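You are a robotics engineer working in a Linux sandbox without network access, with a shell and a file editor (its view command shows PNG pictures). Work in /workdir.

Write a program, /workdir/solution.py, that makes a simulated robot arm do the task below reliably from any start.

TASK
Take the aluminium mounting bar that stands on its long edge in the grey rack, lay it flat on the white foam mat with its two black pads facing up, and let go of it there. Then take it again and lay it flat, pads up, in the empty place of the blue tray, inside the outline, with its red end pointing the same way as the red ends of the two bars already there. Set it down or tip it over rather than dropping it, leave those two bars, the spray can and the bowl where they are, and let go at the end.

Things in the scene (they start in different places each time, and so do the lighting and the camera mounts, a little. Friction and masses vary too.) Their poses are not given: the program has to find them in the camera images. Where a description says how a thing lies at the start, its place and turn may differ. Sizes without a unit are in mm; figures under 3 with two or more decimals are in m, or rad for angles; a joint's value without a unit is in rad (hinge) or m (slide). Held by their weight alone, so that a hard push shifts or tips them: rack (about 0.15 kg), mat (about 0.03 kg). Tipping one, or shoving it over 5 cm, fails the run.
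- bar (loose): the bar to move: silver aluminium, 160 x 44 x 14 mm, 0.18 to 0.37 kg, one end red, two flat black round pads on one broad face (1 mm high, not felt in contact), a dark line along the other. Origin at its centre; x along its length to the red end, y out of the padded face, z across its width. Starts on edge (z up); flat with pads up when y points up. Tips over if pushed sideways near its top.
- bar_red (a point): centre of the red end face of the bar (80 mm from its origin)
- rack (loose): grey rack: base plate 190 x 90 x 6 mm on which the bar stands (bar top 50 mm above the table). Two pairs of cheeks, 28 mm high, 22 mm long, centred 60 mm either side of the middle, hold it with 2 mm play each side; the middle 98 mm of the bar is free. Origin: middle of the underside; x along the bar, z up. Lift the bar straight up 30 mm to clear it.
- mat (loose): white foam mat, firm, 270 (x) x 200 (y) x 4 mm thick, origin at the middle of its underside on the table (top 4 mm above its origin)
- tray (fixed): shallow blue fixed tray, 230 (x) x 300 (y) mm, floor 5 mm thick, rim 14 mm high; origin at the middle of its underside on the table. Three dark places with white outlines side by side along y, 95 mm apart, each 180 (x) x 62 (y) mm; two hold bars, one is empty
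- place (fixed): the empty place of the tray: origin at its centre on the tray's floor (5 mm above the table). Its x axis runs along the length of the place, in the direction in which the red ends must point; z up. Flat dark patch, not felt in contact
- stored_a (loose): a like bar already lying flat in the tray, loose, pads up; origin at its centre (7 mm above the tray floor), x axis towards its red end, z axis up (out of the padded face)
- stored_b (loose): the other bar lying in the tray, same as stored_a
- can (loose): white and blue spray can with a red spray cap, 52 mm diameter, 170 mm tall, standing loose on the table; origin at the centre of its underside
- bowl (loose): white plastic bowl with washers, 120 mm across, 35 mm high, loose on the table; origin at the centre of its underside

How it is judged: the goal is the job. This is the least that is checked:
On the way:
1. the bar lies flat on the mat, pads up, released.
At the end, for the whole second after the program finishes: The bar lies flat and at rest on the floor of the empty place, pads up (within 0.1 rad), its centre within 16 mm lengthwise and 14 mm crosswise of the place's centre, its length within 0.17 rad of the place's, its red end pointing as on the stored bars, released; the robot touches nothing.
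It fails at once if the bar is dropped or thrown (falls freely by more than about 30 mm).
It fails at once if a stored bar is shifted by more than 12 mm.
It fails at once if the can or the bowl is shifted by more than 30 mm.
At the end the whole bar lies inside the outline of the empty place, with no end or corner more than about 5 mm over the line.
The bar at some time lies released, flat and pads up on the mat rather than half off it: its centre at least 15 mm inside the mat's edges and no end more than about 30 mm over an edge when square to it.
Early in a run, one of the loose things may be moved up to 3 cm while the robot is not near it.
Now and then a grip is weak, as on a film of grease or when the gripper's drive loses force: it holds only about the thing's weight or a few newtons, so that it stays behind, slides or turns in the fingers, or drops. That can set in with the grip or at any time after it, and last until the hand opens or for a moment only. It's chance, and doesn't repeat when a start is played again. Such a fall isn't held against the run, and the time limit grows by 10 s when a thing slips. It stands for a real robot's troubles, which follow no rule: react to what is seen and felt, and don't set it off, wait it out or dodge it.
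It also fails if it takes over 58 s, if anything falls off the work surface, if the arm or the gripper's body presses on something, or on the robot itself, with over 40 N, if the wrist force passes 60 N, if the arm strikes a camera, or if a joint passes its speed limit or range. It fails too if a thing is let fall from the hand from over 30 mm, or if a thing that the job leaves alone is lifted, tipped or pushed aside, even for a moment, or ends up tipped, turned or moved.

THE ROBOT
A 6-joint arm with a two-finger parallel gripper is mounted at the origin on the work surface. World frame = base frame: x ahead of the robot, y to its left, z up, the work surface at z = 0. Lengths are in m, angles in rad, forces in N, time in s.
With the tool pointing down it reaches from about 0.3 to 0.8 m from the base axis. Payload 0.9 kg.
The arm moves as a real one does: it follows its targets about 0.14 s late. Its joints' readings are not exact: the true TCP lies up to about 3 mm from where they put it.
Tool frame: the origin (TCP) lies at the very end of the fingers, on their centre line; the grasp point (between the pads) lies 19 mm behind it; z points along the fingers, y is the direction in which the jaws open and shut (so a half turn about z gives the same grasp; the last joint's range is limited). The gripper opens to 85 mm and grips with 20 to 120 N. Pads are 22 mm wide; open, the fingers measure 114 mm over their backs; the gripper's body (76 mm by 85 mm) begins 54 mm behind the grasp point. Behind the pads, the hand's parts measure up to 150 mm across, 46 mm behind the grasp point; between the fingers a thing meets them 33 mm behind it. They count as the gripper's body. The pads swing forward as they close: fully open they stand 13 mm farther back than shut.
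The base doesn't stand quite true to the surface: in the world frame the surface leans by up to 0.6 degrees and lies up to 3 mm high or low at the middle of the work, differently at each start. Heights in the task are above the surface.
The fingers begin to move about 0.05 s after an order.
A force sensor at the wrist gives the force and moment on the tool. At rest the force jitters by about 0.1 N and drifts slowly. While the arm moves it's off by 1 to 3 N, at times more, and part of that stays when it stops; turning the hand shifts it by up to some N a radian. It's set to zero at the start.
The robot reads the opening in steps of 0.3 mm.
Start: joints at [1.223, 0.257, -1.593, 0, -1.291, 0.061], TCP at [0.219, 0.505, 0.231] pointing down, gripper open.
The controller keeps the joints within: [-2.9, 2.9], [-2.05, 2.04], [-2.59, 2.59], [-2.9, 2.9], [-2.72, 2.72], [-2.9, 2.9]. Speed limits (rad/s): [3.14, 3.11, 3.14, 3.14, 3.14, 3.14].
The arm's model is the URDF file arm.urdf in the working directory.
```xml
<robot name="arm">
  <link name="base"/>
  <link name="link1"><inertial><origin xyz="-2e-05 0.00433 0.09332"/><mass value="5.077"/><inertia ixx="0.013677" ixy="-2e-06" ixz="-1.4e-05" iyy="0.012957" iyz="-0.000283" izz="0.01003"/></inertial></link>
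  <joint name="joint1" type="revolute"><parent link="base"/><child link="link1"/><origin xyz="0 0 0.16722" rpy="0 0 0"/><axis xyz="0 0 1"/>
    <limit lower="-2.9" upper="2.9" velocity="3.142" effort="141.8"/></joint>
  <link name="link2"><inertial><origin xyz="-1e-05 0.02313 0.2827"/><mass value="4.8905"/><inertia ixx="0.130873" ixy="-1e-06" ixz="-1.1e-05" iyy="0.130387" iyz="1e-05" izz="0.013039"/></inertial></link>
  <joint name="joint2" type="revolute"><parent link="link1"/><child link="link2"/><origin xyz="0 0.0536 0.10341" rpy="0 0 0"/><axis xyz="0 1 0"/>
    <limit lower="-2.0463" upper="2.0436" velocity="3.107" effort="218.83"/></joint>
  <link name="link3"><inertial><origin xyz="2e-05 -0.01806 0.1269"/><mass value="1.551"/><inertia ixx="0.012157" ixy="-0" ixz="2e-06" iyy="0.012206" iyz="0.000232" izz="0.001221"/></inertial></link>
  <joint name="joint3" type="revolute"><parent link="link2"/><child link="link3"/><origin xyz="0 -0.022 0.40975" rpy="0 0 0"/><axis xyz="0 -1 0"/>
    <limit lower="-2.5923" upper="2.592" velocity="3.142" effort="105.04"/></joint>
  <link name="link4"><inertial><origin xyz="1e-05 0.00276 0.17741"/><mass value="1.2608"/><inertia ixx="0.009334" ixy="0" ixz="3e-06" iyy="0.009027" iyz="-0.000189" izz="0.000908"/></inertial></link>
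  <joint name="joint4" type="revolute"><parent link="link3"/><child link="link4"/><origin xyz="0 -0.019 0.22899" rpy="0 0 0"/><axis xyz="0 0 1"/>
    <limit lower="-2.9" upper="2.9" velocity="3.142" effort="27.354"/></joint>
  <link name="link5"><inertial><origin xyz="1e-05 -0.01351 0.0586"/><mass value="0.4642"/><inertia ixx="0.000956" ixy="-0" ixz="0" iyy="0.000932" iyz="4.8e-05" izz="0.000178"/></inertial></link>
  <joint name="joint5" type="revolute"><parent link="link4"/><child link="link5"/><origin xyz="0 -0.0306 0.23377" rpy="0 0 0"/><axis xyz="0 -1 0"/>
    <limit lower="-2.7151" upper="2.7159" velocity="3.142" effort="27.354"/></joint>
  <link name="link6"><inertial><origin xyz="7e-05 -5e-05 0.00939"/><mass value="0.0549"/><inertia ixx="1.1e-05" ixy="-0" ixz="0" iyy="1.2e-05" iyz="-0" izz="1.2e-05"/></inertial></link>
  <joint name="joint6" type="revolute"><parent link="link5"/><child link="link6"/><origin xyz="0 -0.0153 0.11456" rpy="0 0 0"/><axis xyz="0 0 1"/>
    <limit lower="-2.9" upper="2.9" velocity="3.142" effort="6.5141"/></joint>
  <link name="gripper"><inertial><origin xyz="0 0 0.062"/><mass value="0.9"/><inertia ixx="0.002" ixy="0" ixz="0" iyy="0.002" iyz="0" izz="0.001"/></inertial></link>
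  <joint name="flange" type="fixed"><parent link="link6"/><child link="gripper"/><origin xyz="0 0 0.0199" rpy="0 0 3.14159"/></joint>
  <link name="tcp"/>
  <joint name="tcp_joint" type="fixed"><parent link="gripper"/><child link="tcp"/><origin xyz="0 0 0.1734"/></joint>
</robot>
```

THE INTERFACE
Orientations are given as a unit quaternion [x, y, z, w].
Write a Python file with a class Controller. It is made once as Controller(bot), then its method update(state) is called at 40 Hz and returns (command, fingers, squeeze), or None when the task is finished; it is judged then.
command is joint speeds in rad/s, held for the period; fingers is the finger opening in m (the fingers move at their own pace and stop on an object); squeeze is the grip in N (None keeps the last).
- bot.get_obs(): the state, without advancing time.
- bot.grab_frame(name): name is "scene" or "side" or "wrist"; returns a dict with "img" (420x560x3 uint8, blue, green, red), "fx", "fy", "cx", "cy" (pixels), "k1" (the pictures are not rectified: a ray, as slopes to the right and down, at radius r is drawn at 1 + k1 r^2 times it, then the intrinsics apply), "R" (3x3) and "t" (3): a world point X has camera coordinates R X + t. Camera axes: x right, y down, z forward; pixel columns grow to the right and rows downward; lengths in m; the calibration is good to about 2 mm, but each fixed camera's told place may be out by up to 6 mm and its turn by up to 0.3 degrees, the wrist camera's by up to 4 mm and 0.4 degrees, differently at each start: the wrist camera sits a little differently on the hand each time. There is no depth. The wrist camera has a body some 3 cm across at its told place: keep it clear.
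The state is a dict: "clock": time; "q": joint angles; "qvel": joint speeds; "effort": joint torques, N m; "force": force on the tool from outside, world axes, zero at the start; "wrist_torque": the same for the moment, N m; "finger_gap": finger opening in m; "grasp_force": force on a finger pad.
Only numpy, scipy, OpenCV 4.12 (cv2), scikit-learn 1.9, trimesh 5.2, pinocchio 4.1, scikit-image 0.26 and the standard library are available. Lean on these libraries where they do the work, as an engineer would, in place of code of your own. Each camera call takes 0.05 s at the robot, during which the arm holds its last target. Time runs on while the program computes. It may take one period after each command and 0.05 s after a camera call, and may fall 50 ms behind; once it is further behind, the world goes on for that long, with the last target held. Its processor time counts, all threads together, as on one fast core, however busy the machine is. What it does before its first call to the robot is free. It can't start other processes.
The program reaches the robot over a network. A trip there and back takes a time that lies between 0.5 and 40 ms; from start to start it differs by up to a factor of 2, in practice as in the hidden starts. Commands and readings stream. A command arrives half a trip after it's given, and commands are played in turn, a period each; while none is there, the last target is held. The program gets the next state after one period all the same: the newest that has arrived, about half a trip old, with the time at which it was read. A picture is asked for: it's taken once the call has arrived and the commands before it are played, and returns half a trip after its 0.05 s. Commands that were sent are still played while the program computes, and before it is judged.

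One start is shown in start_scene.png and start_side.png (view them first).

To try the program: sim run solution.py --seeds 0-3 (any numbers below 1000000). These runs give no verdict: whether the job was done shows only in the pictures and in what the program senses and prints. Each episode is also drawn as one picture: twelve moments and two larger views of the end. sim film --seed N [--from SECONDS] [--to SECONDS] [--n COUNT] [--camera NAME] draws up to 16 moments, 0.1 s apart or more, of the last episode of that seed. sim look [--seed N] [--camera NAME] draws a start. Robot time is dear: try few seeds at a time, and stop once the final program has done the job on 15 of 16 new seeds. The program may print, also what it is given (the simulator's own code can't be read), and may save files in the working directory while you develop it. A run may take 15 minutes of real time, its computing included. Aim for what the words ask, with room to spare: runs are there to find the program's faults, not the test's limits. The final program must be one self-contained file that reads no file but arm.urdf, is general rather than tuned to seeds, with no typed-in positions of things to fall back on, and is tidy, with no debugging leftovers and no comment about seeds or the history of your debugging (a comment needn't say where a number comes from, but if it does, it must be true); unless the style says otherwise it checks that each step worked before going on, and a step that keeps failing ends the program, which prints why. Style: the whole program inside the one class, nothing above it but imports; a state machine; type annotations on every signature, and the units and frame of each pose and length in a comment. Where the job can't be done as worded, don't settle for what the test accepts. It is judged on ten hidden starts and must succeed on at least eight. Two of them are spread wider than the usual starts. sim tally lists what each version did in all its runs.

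View /workdir/start_scene.png

View /workdir/start_side.png

```bash
cd /workdir; ls -la; sim --help; cat arm.urdf | head -50; nproc; which python python3; python3 --version
```

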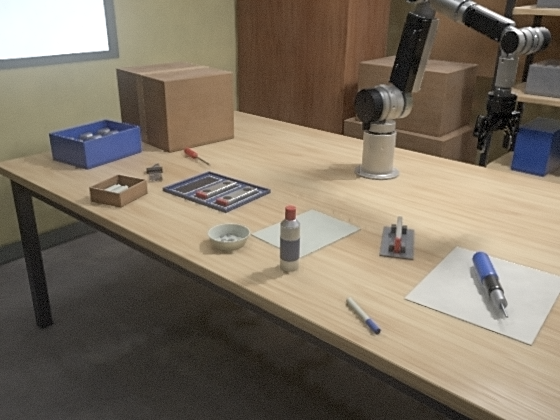

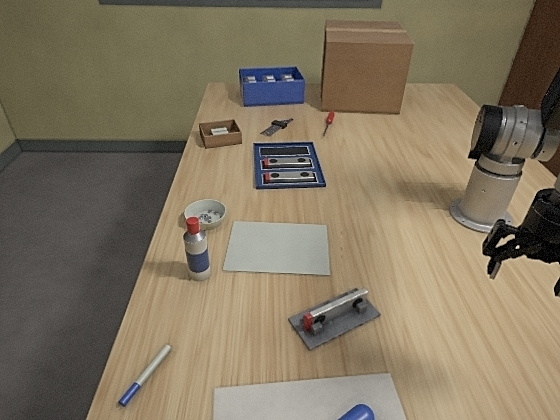

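```text
total 704
drwxr-xr-x  3 agent agent   4096 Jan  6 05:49 .
drwxr-xr-x 23 root  root    4096 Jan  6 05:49 ..
-rw-r--r--  1 agent agent   3042 Jan  1  1970 arm.urdf
drwxr-xr-x  2 agent agent   4096 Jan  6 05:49 pics
-rw-r--r--  1 agent agent 346167 Jan  1  1970 start_scene.png
-rw-r--r--  1 agent agent 353082 Jan  1  1970 start_side.png
usage: sim [-h] {run,look,film,tally} ...

positional arguments:
  {run,look,film,tally}

options:
  -h, --help            show this help message and exit
<robot name="arm">
  <link name="base"/>
  <link name="link1"><inertial><origin xyz="-2e-05 0.00433 0.09332"/><mass value="5.077"/><inertia ixx="0.013677" ixy="-2e-06" ixz="-1.4e-05" iyy="0.012957" iyz="-0.000283" izz="0.01003"/></inertial></link>
  <joint name="joint1" type="revolute"><parent link="base"/><child link="link1"/><origin xyz="0 0 0.16722" rpy="0 0 0"/><axis xyz="0 0 1"/>
    <limit lower="-2.9" upper="2.9" velocity="3.142" effort="141.8"/></joint>
  <link name="link2"><inertial><origin xyz="-1e-05 0.02313 0.2827"/><mass value="4.8905"/><inertia ixx="0.130873" ixy="-1e-06" ixz="-1.1e-05" iyy="0.130387" iyz="1e-05" izz="0.013039"/></inertial></link>
  <joint name="joint2" type="revolute"><parent link="link1"/><child link="link2"/><origin xyz="0 0.0536 0.10341" rpy="0 0 0"/><axis xyz="0 1 0"/>
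    <limit lower="-2.0463" upper="2.0436" velocity="3.107" effort="218.83"/></joint>
  <link name="link3"><inertial><origin xyz="2e-05 -0.01806 0.1269"/><mass value="1.551"/><inertia ixx="0.012157" ixy="-0" ixz="2e-06" iyy="0.012206" iyz="0.000232" izz="0.001221"/></inertial></link>
  <joint name="joint3" type="revolute"><parent link="link2"/><child link="link3"/><origin xyz="0 -0.022 0.40975" rpy="0 0 0"/><axis xyz="0 -1 0"/>
    <limit lower="-2.5923" upper="2.592" velocity="3.142" effort="105.04"/></joint>
  <link name="link4"><inertial><origin xyz="1e-05 0.00276 0.17741"/><mass value="1.2608"/><inertia ixx="0.009334" ixy="0" ixz="3e-06" iyy="0.009027" iyz="-0.000189" izz="0.000908"/></inertial></link>
  <joint name="joint4" type="revolute"><parent link="link3"/><child link="link4"/><origin xyz="0 -0.019 0.22899" rpy="0 0 0"/><axis xyz="0 0 1"/>
    <limit lower="-2.9" upper="2.9" velocity="3.142" effort="27.354"/></joint>
  <link name="link5"><inertial><origin xyz="1e-05 -0.01351 0.0586"/><mass value="0.4642"/><inertia ixx="0.000956" ixy="-0" ixz="0" iyy="0.000932" iyz="4.8e-05" izz="0.000178"/></inertial></link>
  <joint name="joint5" type="revolute"><parent link="link4"/><child link="link5"/><origin xyz="0 -0.0306 0.23377" rpy="0 0 0"/><axis xyz="0 -1 0"/>
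    <limit lower="-2.7151" upper="2.7159" velocity="3.142" effort="27.354"/></joint>
  <link name="link6"><inertial><origin xyz="7e-05 -5e-05 0.00939"/><mass value="0.0549"/><inertia ixx="1.1e-05" ixy="-0" ixz="0" iyy="1.2e-05" iyz="-0" izz="1.2e-05"/></inertial></link>
  <joint name="joint6" type="revolute"><parent link="link5"/><child link="link6"/><origin xyz="0 -0.0153 0.11456" rpy="0 0 0"/><axis xyz="0 0 1"/>
    <limit lower="-2.9" upper="2.9" velocity="3.142" effort="6.5141"/></joint>
  <link name="gripper"><inertial><origin xyz="0 0 0.062"/><mass value="0.9"/><inertia ixx="0.002" ixy="0" ixz="0" iyy="0.002" iyz="0" izz="0.001"/></inertial></link>
  <joint name="flange" type="fixed"><parent link="link6"/><child link="gripper"/><origin xyz="0 0 0.0199" rpy="0 0 3.14159"/></joint>
  <link name="tcp"/>
  <joint name="tcp_joint" type="fixed"><parent link="gripper"/><child link="tcp"/><origin xyz="0 0 0.1734"/></joint>
</robot>4
/bin/python
/bin/python3
Python 3.13.15
```

```bash
cd /workdir; for c in run look film tally; do sim $c --help; done; ls pics; for s in 1 2 3 4 5 6; do sim look --seed $s; done; ls pics
```

```text
usage: sim run [-h] [--seeds SEEDS] [--film] program

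positional arguments:
  program

options:
  -h, --help     show this help message and exit
  --seeds SEEDS
  --film
usage: sim look [-h] [--seed SEED] [--camera CAMERA]

options:
  -h, --help       show this help message and exit
  --seed SEED
  --camera CAMERA
usage: sim film [-h] [--seed SEED] [--from START] [--to STOP] [--n N]
                [--camera CAMERA]

options:
  -h, --help       show this help message and exit
  --seed SEED
  --from START
  --to STOP
  --n N
  --camera CAMERA
usage: sim tally [-h] [program]

positional arguments:
  program

options:
  -h, --help  show this help message and exit
picture: /workdir/pics/look_1.png
picture: /workdir/pics/look_2.png
picture: /workdir/pics/look_3.png
picture: /workdir/pics/look_4.png
picture: /workdir/pics/look_5.png
picture: /workdir/pics/look_6.png
look_1.png
look_2.png
look_3.png
look_4.png
look_5.png
look_6.png
```

```bash
cd /workdir; python -c "
import cv2,numpy as np
ims=[cv2.imread(f'pics/look_{i}.png') for i in range(1,7)]
print(ims[0].shape)
cv2.imwrite('m.png',np.vstack([np.hstack(ims[i:i+2]) for i in (0,2,4)]))
"; sim look --seed 1 --camera wrist
```

View /workdir/m.png

```text
(420, 560, 3)
picture: /workdir/pics/look_7.png
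```

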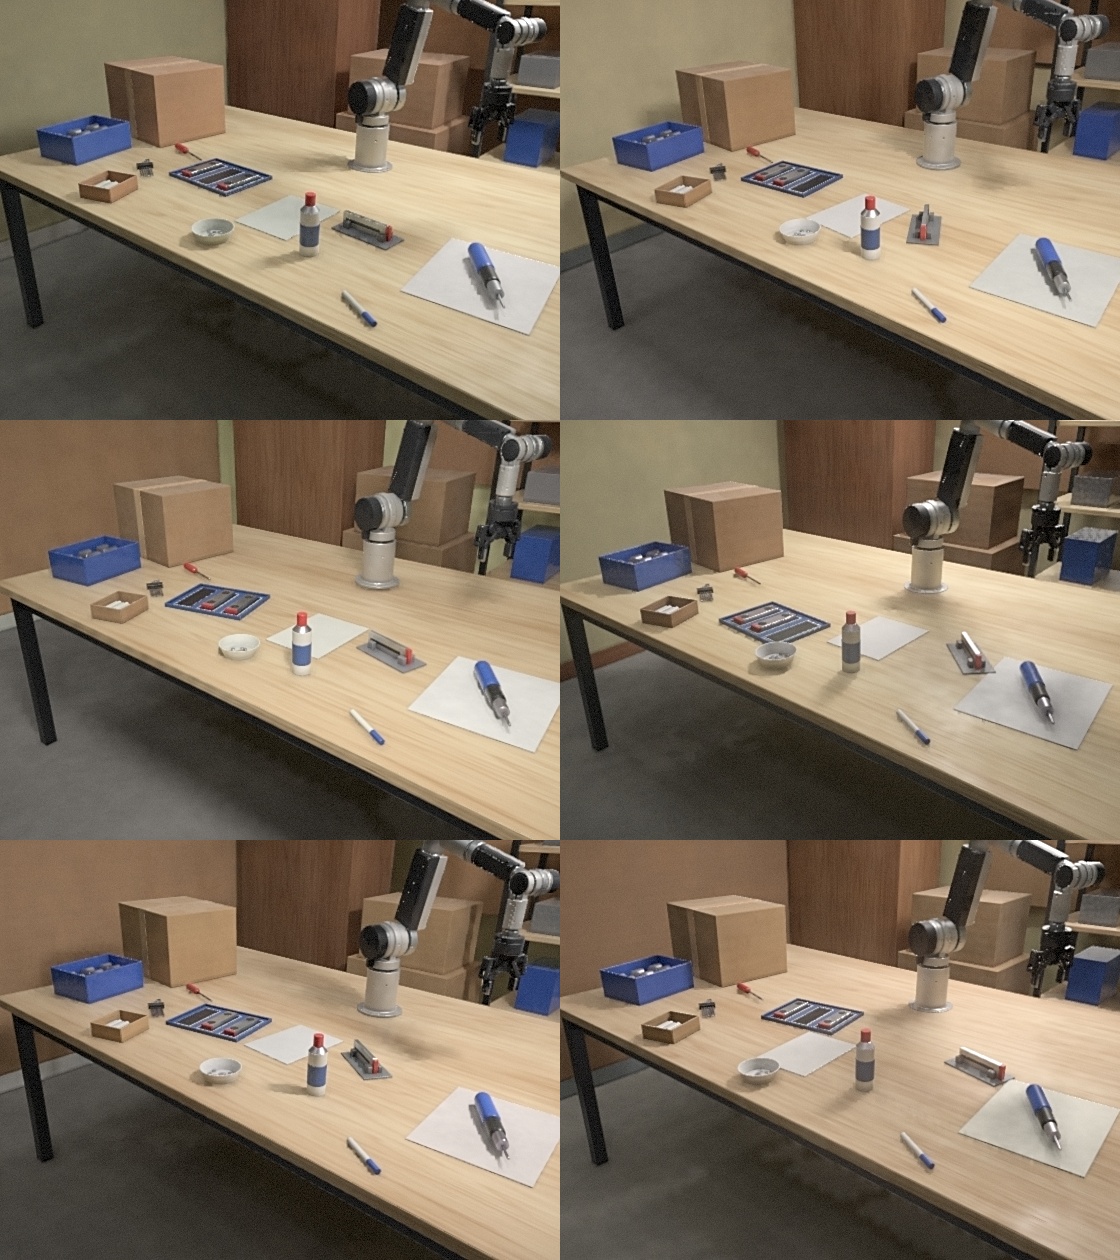

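```bash
cd /workdir; mkdir -p data dev; cat > dev/probe0.py <<'E'
import numpy as np, pickle, time, pinocchio as pin
class Controller:
    def __init__(s,bot):
        s.bot=bot; s.m=pin.buildModelFromUrdf('arm.urdf'); s.d=s.m.createData(); s.f=s.m.getFrameId('tcp')
        s.n=0
    def update(s,st):
        pin.framesForwardKinematics(s.m,s.d,np.array(st['q'])); T=s.d.oMf[s.f].homogeneous
        np.set_printoptions(precision=4,suppress=True)
        print(st); print(T)
        fr={n:s.bot.grab_frame(n) for n in ('scene','side','wrist')}
        for n,f in fr.items():
            R,t=np.array(f['R']),np.array(f['t'])
            print(n,{k:v for k,v in f.items() if k not in('img','R','t')},-R.T@t,'\n',R)
        C=np.eye(4);C[:3,:3]=R.T;C[:3,3]=-R.T@t
        print(np.linalg.inv(T)@C)
        pickle.dump(fr,open('data/start_%d.pkl'%int(time.time()*1000),'wb'))
        return None
E
sim run dev/probe0.py --seeds 0-1; ls data
```

View /workdir/pics/look_7.png

```text
seed 0: ran (1.47 s)
  peaks (forces smoothed over 0.04 s; joint_speed as a share of its limit): {'wrist_N': 0.07, 'joint_speed': 0.0}
  printed:
    {'clock': 0.0, 'q': array([ 1.2226,  0.2577, -1.5939,  0.0001, -1.2911,  0.0606]), 'qvel': array([ 0.0005, -0.0003, -0.0014, -0.0004, -0.0007,  0.0002]), 'effort': array([ -0.0095, -26.3427,  16.6816,  -0.6041,  -0.0256,   0.0096]), 'force': array([0., 0., 0.]), 'wrist_torque': array([-0.    , -0.0005,  0.0003]), 'grasp_force': 0.0, 'finger_gap': 0.085362}
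    [[ 0.3975  0.9176 -0.0004  0.2185]
     [ 0.9176 -0.3975 -0.001   0.5044]
     [-0.0011 -0.     -1.      0.2307]
     [ 0.      0.      0.      1.    ]]
    scene {'fx': 549.5594050492141, 'fy': 549.5594050492141, 'cx': 279.443176947974, 'cy': 202.69410759923775, 'k1': 0.07087137366123156} [1.7571 1.0509 0.7342] 
     [[-0.6585  0.7525  0.0132]
     [ 0.2977  0.2765 -0.9137]
     [-0.6912 -0.5978 -0.4061]]
    side {'fx': 400.05595683616815, 'fy': 400.05595683616815, 'cx': 279.6989201457538, 'cy': 209.55315851591666, 'k1': 0.03566609110540774} [0.6355 0.9415 0.7259] 
     [[-0.9995  0.0248  0.0175]
     [ 0.0006  0.5912 -0.8065]
     [-0.0303 -0.8062 -0.5909]]
    wrist {'fx': 322.70415260890906, 'fy': 322.70415260890906, 'cx': 278.46498629307354, 'cy': 206.9866338523935, 'k1': -0.05948300596726151} [0.2308 0.5852 0.3721] 
     [[ 0.9177 -0.3972  0.0007]
     [-0.3779 -0.8727  0.3093]
     [-0.1222 -0.2841 -0.951 ]]
    [[ 0.0004 -0.9513 -0.3082  0.0788]
     [ 1.      0.0001  0.0008 -0.0208]
     [-0.0007 -0.3082  0.9513 -0.1415]
     [ 0.      0.      0.      1.    ]]
seed 1: ran (1.46 s)
  peaks (forces smoothed over 0.04 s; joint_speed as a share of its limit): {'wrist_N': 0.03, 'joint_speed': 0.0}
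  printed:
    {'clock': 0.0, 'q': array([ 1.2226,  0.2577, -1.594 ,  0.0001, -1.2911,  0.0606]), 'qvel': array([-0.0003,  0.0002, -0.0008,  0.    ,  0.0009,  0.0003]), 'effort': array([ -0.1492, -20.4857,  12.8845,  -0.6126,   0.0184,   0.0221]), 'force': array([0., 0., 0.]), 'wrist_torque': array([0.0063, 0.0042, 0.0024]), 'grasp_force': 0.0, 'finger_gap': 0.085362}
    [[ 0.3975  0.9176 -0.0004  0.2185]
     [ 0.9176 -0.3975 -0.001   0.5044]
     [-0.0011  0.     -1.      0.2307]
     [ 0.      0.      0.      1.    ]]
    scene {'fx': 549.5594050492141, 'fy': 549.5594050492141, 'cx': 279.443176947974, 'cy': 202.69410759923775, 'k1': 0.07087137366123156} [1.7655 1.0339 0.6773] 
     [[-0.6478  0.7617  0.0126]
     [ 0.2868  0.2591 -0.9223]
     [-0.7058 -0.5939 -0.3863]]
    side {'fx': 400.05595683616815, 'fy': 400.05595683616815, 'cx': 279.6989201457538, 'cy': 209.55315851591666, 'k1': 0.03566609110540774} [0.641  0.9602 0.7315] 
     [[-0.9985  0.0543 -0.0094]
     [ 0.0397  0.5908 -0.8058]
     [-0.0381 -0.805  -0.5921]]
    wrist {'fx': 322.70415260890906, 'fy': 322.70415260890906, 'cx': 278.46498629307354, 'cy': 206.9866338523935, 'k1': -0.05948300596726151} [0.2308 0.5852 0.3721] 
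     [[ 0.9177 -0.3972  0.0007]
     [-0.3779 -0.8727  0.3093]
     [-0.1222 -0.2841 -0.951 ]]
    [[ 0.0004 -0.9513 -0.3082  0.0788]
     [ 1.      0.0001  0.0008 -0.0208]
     [-0.0007 -0.3082  0.9513 -0.1415]
     [ 0.      0.      0.      1.    ]]
2 run
start_1799214670665.pkl
start_1799214671030.pkl
```

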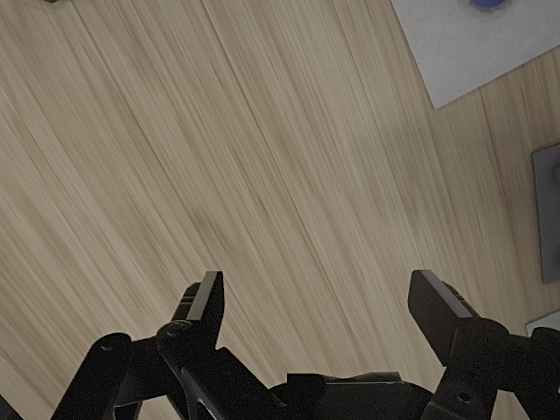

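```bash
cd /workdir; cat > dev/util.py <<'E'
import numpy as np, cv2, pickle, glob
def proj(f,X):
    c=X@np.array(f['R']).T+np.array(f['t']); s=c[...,:2]/c[...,2:]
    s=s*(1+f['k1']*(s**2).sum(-1,keepdims=True))
    return s*[f['fx'],f['fy']]+[f['cx'],f['cy']]
def ortho(f,z=0,x=(0.1,1.0),y=(-0.6,0.6),res=0.002):
    xs=np.arange(x[0],x[1],res); ys=np.arange(y[0],y[1],res)
    X,Y=np.meshgrid(xs,ys,indexing='ij')
    uv=proj(f,np.dstack([X,Y,np.full_like(X,z)])).astype(np.float32)
    return cv2.remap(f['img'],uv[...,0],uv[...,1],cv2.INTER_LINEAR)
E
python -c "
import sys; sys.path.insert(0,'dev')
from util import *
rows=[]
for p in sorted(glob.glob('data/start_*')):
    fr=pickle.load(open(p,'rb')); r=[]
    for n in ('scene','side'):
        o=ortho(fr[n])
        for k in range(0,600,50): cv2.line(o,(k,0),(k,449),(0,0,0) if k==300 else (90,90,90),1)
        for k in range(0,450,50): cv2.line(o,(0,k),(599,k),(90,90,90),1)
        r.append(o)
    rows.append(np.hstack(r))
cv2.imwrite('m.png',np.vstack(rows))
"
```

View /workdir/m.png

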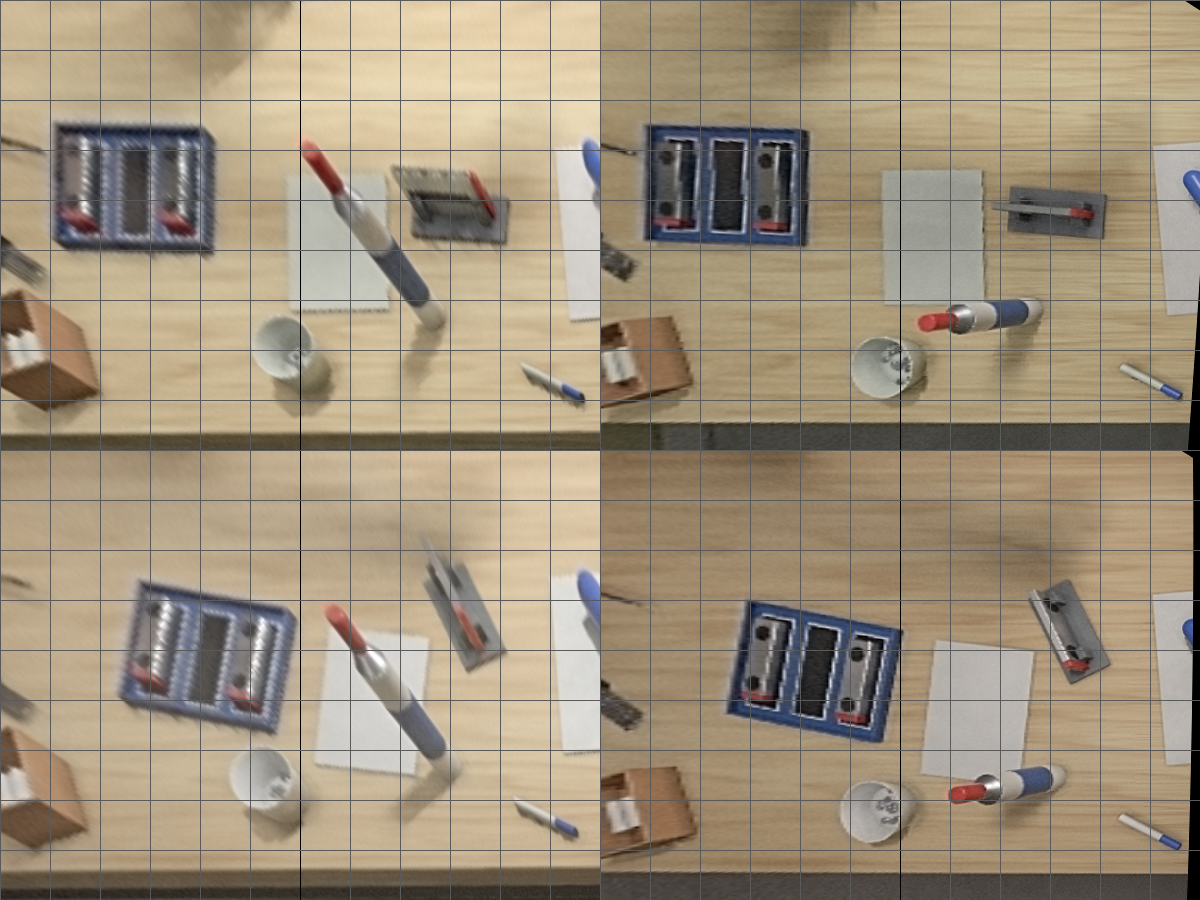

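```bash
cd /workdir; cat > dev/probe1.py <<'E'
import numpy as np, pickle, time, pinocchio as pin
from scipy.spatial.transform import Rotation as Rot
class Controller:
    def __init__(s,bot):
        s.bot=bot; s.m=pin.buildModelFromUrdf('arm.urdf'); s.d=s.m.createData(); s.f=s.m.getFrameId('tcp')
        s.g=None; s.log=[]; s.fr=[]; s.gap=0.085
    def fk(s,q):
        pin.framesForwardKinematics(s.m,s.d,q); return s.d.oMf[s.f].copy()
    def ik(s,T,q):
        q=q.copy()
        for i in range(100):
            e=pin.log6(s.fk(q).actInv(T)).vector
            J=pin.computeFrameJacobian(s.m,s.d,q,s.f)
            q+=0.5*np.linalg.solve(J.T@J+1e-4*np.eye(6),J.T@e)
        return q
    def snap(s,names):
        for n in names:
            f=s.bot.grab_frame(n); f['name']=n; f['q']=s.st['q']; f['gap']=s.st['finger_gap']; s.fr.append(f)
    def run(s):
        s.q=np.array(s.st['q']); s.snap(['scene','side','wrist'])
        for p,yaw,gap in (((0.40,0.30,0.20),0,.085),((0.42,0.32,0.13),0.5,.085),((0.48,0.05,0.2),0,.06),((0.40,-0.28,0.2),0,.044),((0.40,-0.28,0.12),0,.014)):
            R=Rot.from_euler('z',yaw).as_matrix()@np.diag([1.,-1,-1])
            q1=s.ik(pin.SE3(R,np.array(p)),s.q); q0=s.q.copy(); n=48; s.gap=gap
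            for i in range(1,n+1):
                u=i/n; u=u**3*(10-15*u+6*u*u); qn=q0+(q1-q0)*u; v=(qn-s.q)*40; s.q=qn; yield v
            for i in range(16): yield np.zeros(6)
            s.snap(['wrist'])
        s.snap(['scene','side'])
        pickle.dump((s.fr,s.log),open('data/survey_%d.pkl'%int(time.time()*1000),'wb'))
    def update(s,st):
        s.st=st
        if s.g is None: s.g=s.run()
        v=next(s.g,None)
        if v is None: return None
        s.log.append((dict(st),s.q.copy()))
        return v,s.gap,40
E
sim run dev/probe1.py --seeds 2-5; python -c "
import sys; sys.path.insert(0,'dev')
from util import *
rows=[]
for p in sorted(glob.glob('data/survey_*')):
    fr,log=pickle.load(open(p,'rb'))
    rows.append(np.hstack([fr[i]['img'] for i in (4,5,6)]))
cv2.imwrite('m.png',np.vstack(rows))
np.set_printoptions(precision=4,suppress=True,linewidth=200)
for st,q in log[120:200:2]: print(round(st['clock'],3),q-st['q'],st['force'].round(2),st['finger_gap'])
"
```

View /workdir/m.png

```text
seed 2: ran (9.87 s)
  peaks (forces smoothed over 0.04 s; joint_speed as a share of its limit): {'wrist_N': 1.27, 'joint_speed': 0.35}
seed 3: ran (9.89 s)
  peaks (forces smoothed over 0.04 s; joint_speed as a share of its limit): {'wrist_N': 1.28, 'joint_speed': 0.35}
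seed 4: ran (9.89 s)
  peaks (forces smoothed over 0.04 s; joint_speed as a share of its limit): {'wrist_N': 1.27, 'joint_speed': 0.35}
seed 5: ran (9.89 s)
  peaks (forces smoothed over 0.04 s; joint_speed as a share of its limit): {'wrist_N': 1.28, 'joint_speed': 0.35}
seed 2 drawn, picture: /workdir/pics/film_6_2.png
seed 3 drawn, picture: /workdir/pics/film_6_3.png
seed 4 drawn, picture: /workdir/pics/film_6_4.png
seed 5 drawn, picture: /workdir/pics/film_6_5.png
4 run
3.242 [ 0.0021  0.0022  0.0005 -0.0001  0.0002 -0.0007] [ 0.19  0.49 -0.08] 0.085015
3.292 [ 0.0016  0.0019  0.0006 -0.0001  0.0001 -0.0004] [0.21 0.49 0.2 ] 0.085015
3.342 [ 0.0011  0.0016  0.0005 -0.0001  0.     -0.0002] [0.39 0.31 0.4 ] 0.085015
3.392 [ 0.0008  0.0014  0.0005 -0.0001  0.     -0.0001] [0.48 0.48 0.13] 0.085015
3.442 [ 0.0005  0.0012  0.0005 -0.0001  0.     -0.0001] [0.59 0.24 0.19] 0.085015
3.55 [-0.001   0.0004  0.0004 -0.0001 -0.0003 -0.0001] [0.36 0.37 0.1 ] 0.085015
3.6 [-0.0051 -0.001   0.0001 -0.0001 -0.0012 -0.0004] [0.5  0.36 0.08] 0.08050399999999999
3.65 [-0.0132 -0.0037 -0.0006 -0.0001 -0.0032 -0.001 ] [0.41 0.35 0.07] 0.07391099999999999
3.7 [-0.0262 -0.008  -0.0018 -0.0001 -0.0064 -0.0018] [0.13 0.77 0.17] 0.06697099999999999
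3.75 [-0.0425 -0.014  -0.0034 -0.0001 -0.0108 -0.0029] [-0.27  1.12  0.19] 0.060724999999999994
3.8 [-0.0597 -0.0216 -0.0055 -0.0001 -0.0164 -0.0041] [-0.43  1.26 -0.46] 0.060030999999999994
3.85 [-0.0767 -0.0286 -0.008  -0.0001 -0.0205 -0.0053] [-0.86  1.42 -0.24] 0.060030999999999994
3.9 [-0.0926 -0.0343 -0.0109 -0.0001 -0.0238 -0.0065] [-1.18  1.24 -1.37] 0.060030999999999994
3.95 [-0.1074 -0.039  -0.0132 -0.0001 -0.0275 -0.0077] [-1.12  1.27 -0.71] 0.060030999999999994
4.0 [-0.1201 -0.043  -0.0146 -0.0001 -0.0306 -0.0086] [-0.7   0.11 -0.97] 0.060030999999999994
4.05 [-0.1301 -0.0462 -0.0155 -0.0001 -0.033  -0.0094] [-0.68  1.43 -1.93] 0.060030999999999994
4.1 [-0.1367 -0.0483 -0.0161 -0.0001 -0.0347 -0.01  ] [ 0.42  0.85 -1.71] 0.060030999999999994
4.15 [-0.1397 -0.0493 -0.0164 -0.0001 -0.0355 -0.0102] [-0.79 -0.45 -0.48] 0.060030999999999994
4.2 [-0.1389 -0.049  -0.0164 -0.0001 -0.0355 -0.0102] [ 0.71 -0.29 -0.5 ] 0.060030999999999994
4.25 [-0.1343 -0.0475 -0.0161 -0.0001 -0.0345 -0.0099] [ 0.04  0.   -1.97] 0.060030999999999994
4.3 [-0.1262 -0.0447 -0.0155 -0.0001 -0.0327 -0.0094] [ 1.24 -0.07 -2.44] 0.060030999999999994
4.35 [-0.1148 -0.041  -0.0145 -0.0001 -0.0301 -0.0086] [ 0.22  0.01 -1.07] 0.060030999999999994
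4.4 [-0.1008 -0.0363 -0.0133 -0.     -0.0269 -0.0076] [ 0.09 -0.47  0.27] 0.060030999999999994
4.45 [-0.0848 -0.031  -0.012  -0.     -0.0232 -0.0064] [ 0.09 -1.18 -0.02] 0.060030999999999994
4.5 [-0.0676 -0.0253 -0.0105 -0.     -0.0192 -0.0052] [ 0.31 -0.31  0.  ] 0.060030999999999994
4.55 [-0.0503 -0.0195 -0.009  -0.     -0.0152 -0.0039] [ 0.16  0.4  -0.96] 0.060030999999999994
4.6 [-0.0341 -0.0142 -0.0076 -0.     -0.0113 -0.0027] [ 0.11 -0.35 -0.43] 0.060030999999999994
4.65 [-0.0202 -0.0096 -0.0063 -0.     -0.008  -0.0017] [ 1.07 -0.45  0.06] 0.060030999999999994
4.7 [-0.0103 -0.0061 -0.005  -0.     -0.0052 -0.001 ] [ 0.36 -0.38  0.17] 0.060030999999999994
4.75 [-0.0047 -0.0039 -0.0039 -0.0001 -0.0032 -0.0005] [ 0.51 -0.33  0.52] 0.060030999999999994
4.8 [-0.0023 -0.0025 -0.003  -0.0001 -0.0022 -0.0002] [ 0.27 -0.1   0.39] 0.060030999999999994
4.85 [-0.0017 -0.0019 -0.0023 -0.0001 -0.0015 -0.0001] [0.29 0.48 0.31] 0.060030999999999994
4.9 [-0.0017 -0.0015 -0.0019 -0.0001 -0.0011 -0.    ] [ 0.37  0.52 -0.08] 0.060030999999999994
4.95 [-0.0017 -0.0011 -0.0016 -0.0001 -0.0009 -0.    ] [0.17 0.71 0.02] 0.060030999999999994
5.0 [-0.0017 -0.0009 -0.0014 -0.0001 -0.0007 -0.    ] [0.22 0.66 0.  ] 0.060030999999999994
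5.05 [-0.0017 -0.0006 -0.0012 -0.0001 -0.0005  0.    ] [ 0.3   0.68 -0.15] 0.060030999999999994
5.1 [-0.0017 -0.0003 -0.0011 -0.0001 -0.0004 -0.0001] [ 0.23  0.82 -0.15] 0.060030999999999994
5.208 [-0.0026  0.0001 -0.0009 -0.0001 -0.0003 -0.0016] [ 0.34  0.7  -0.12] 0.060030999999999994
5.258 [-0.0076  0.0003 -0.0007 -0.0001 -0.0002 -0.0069] [ 0.32  0.52 -0.17] 0.055173
5.308 [-0.0178  0.0006 -0.0004 -0.0001 -0.0002 -0.0168] [ 0.24  0.86 -0.06] 0.047886
```

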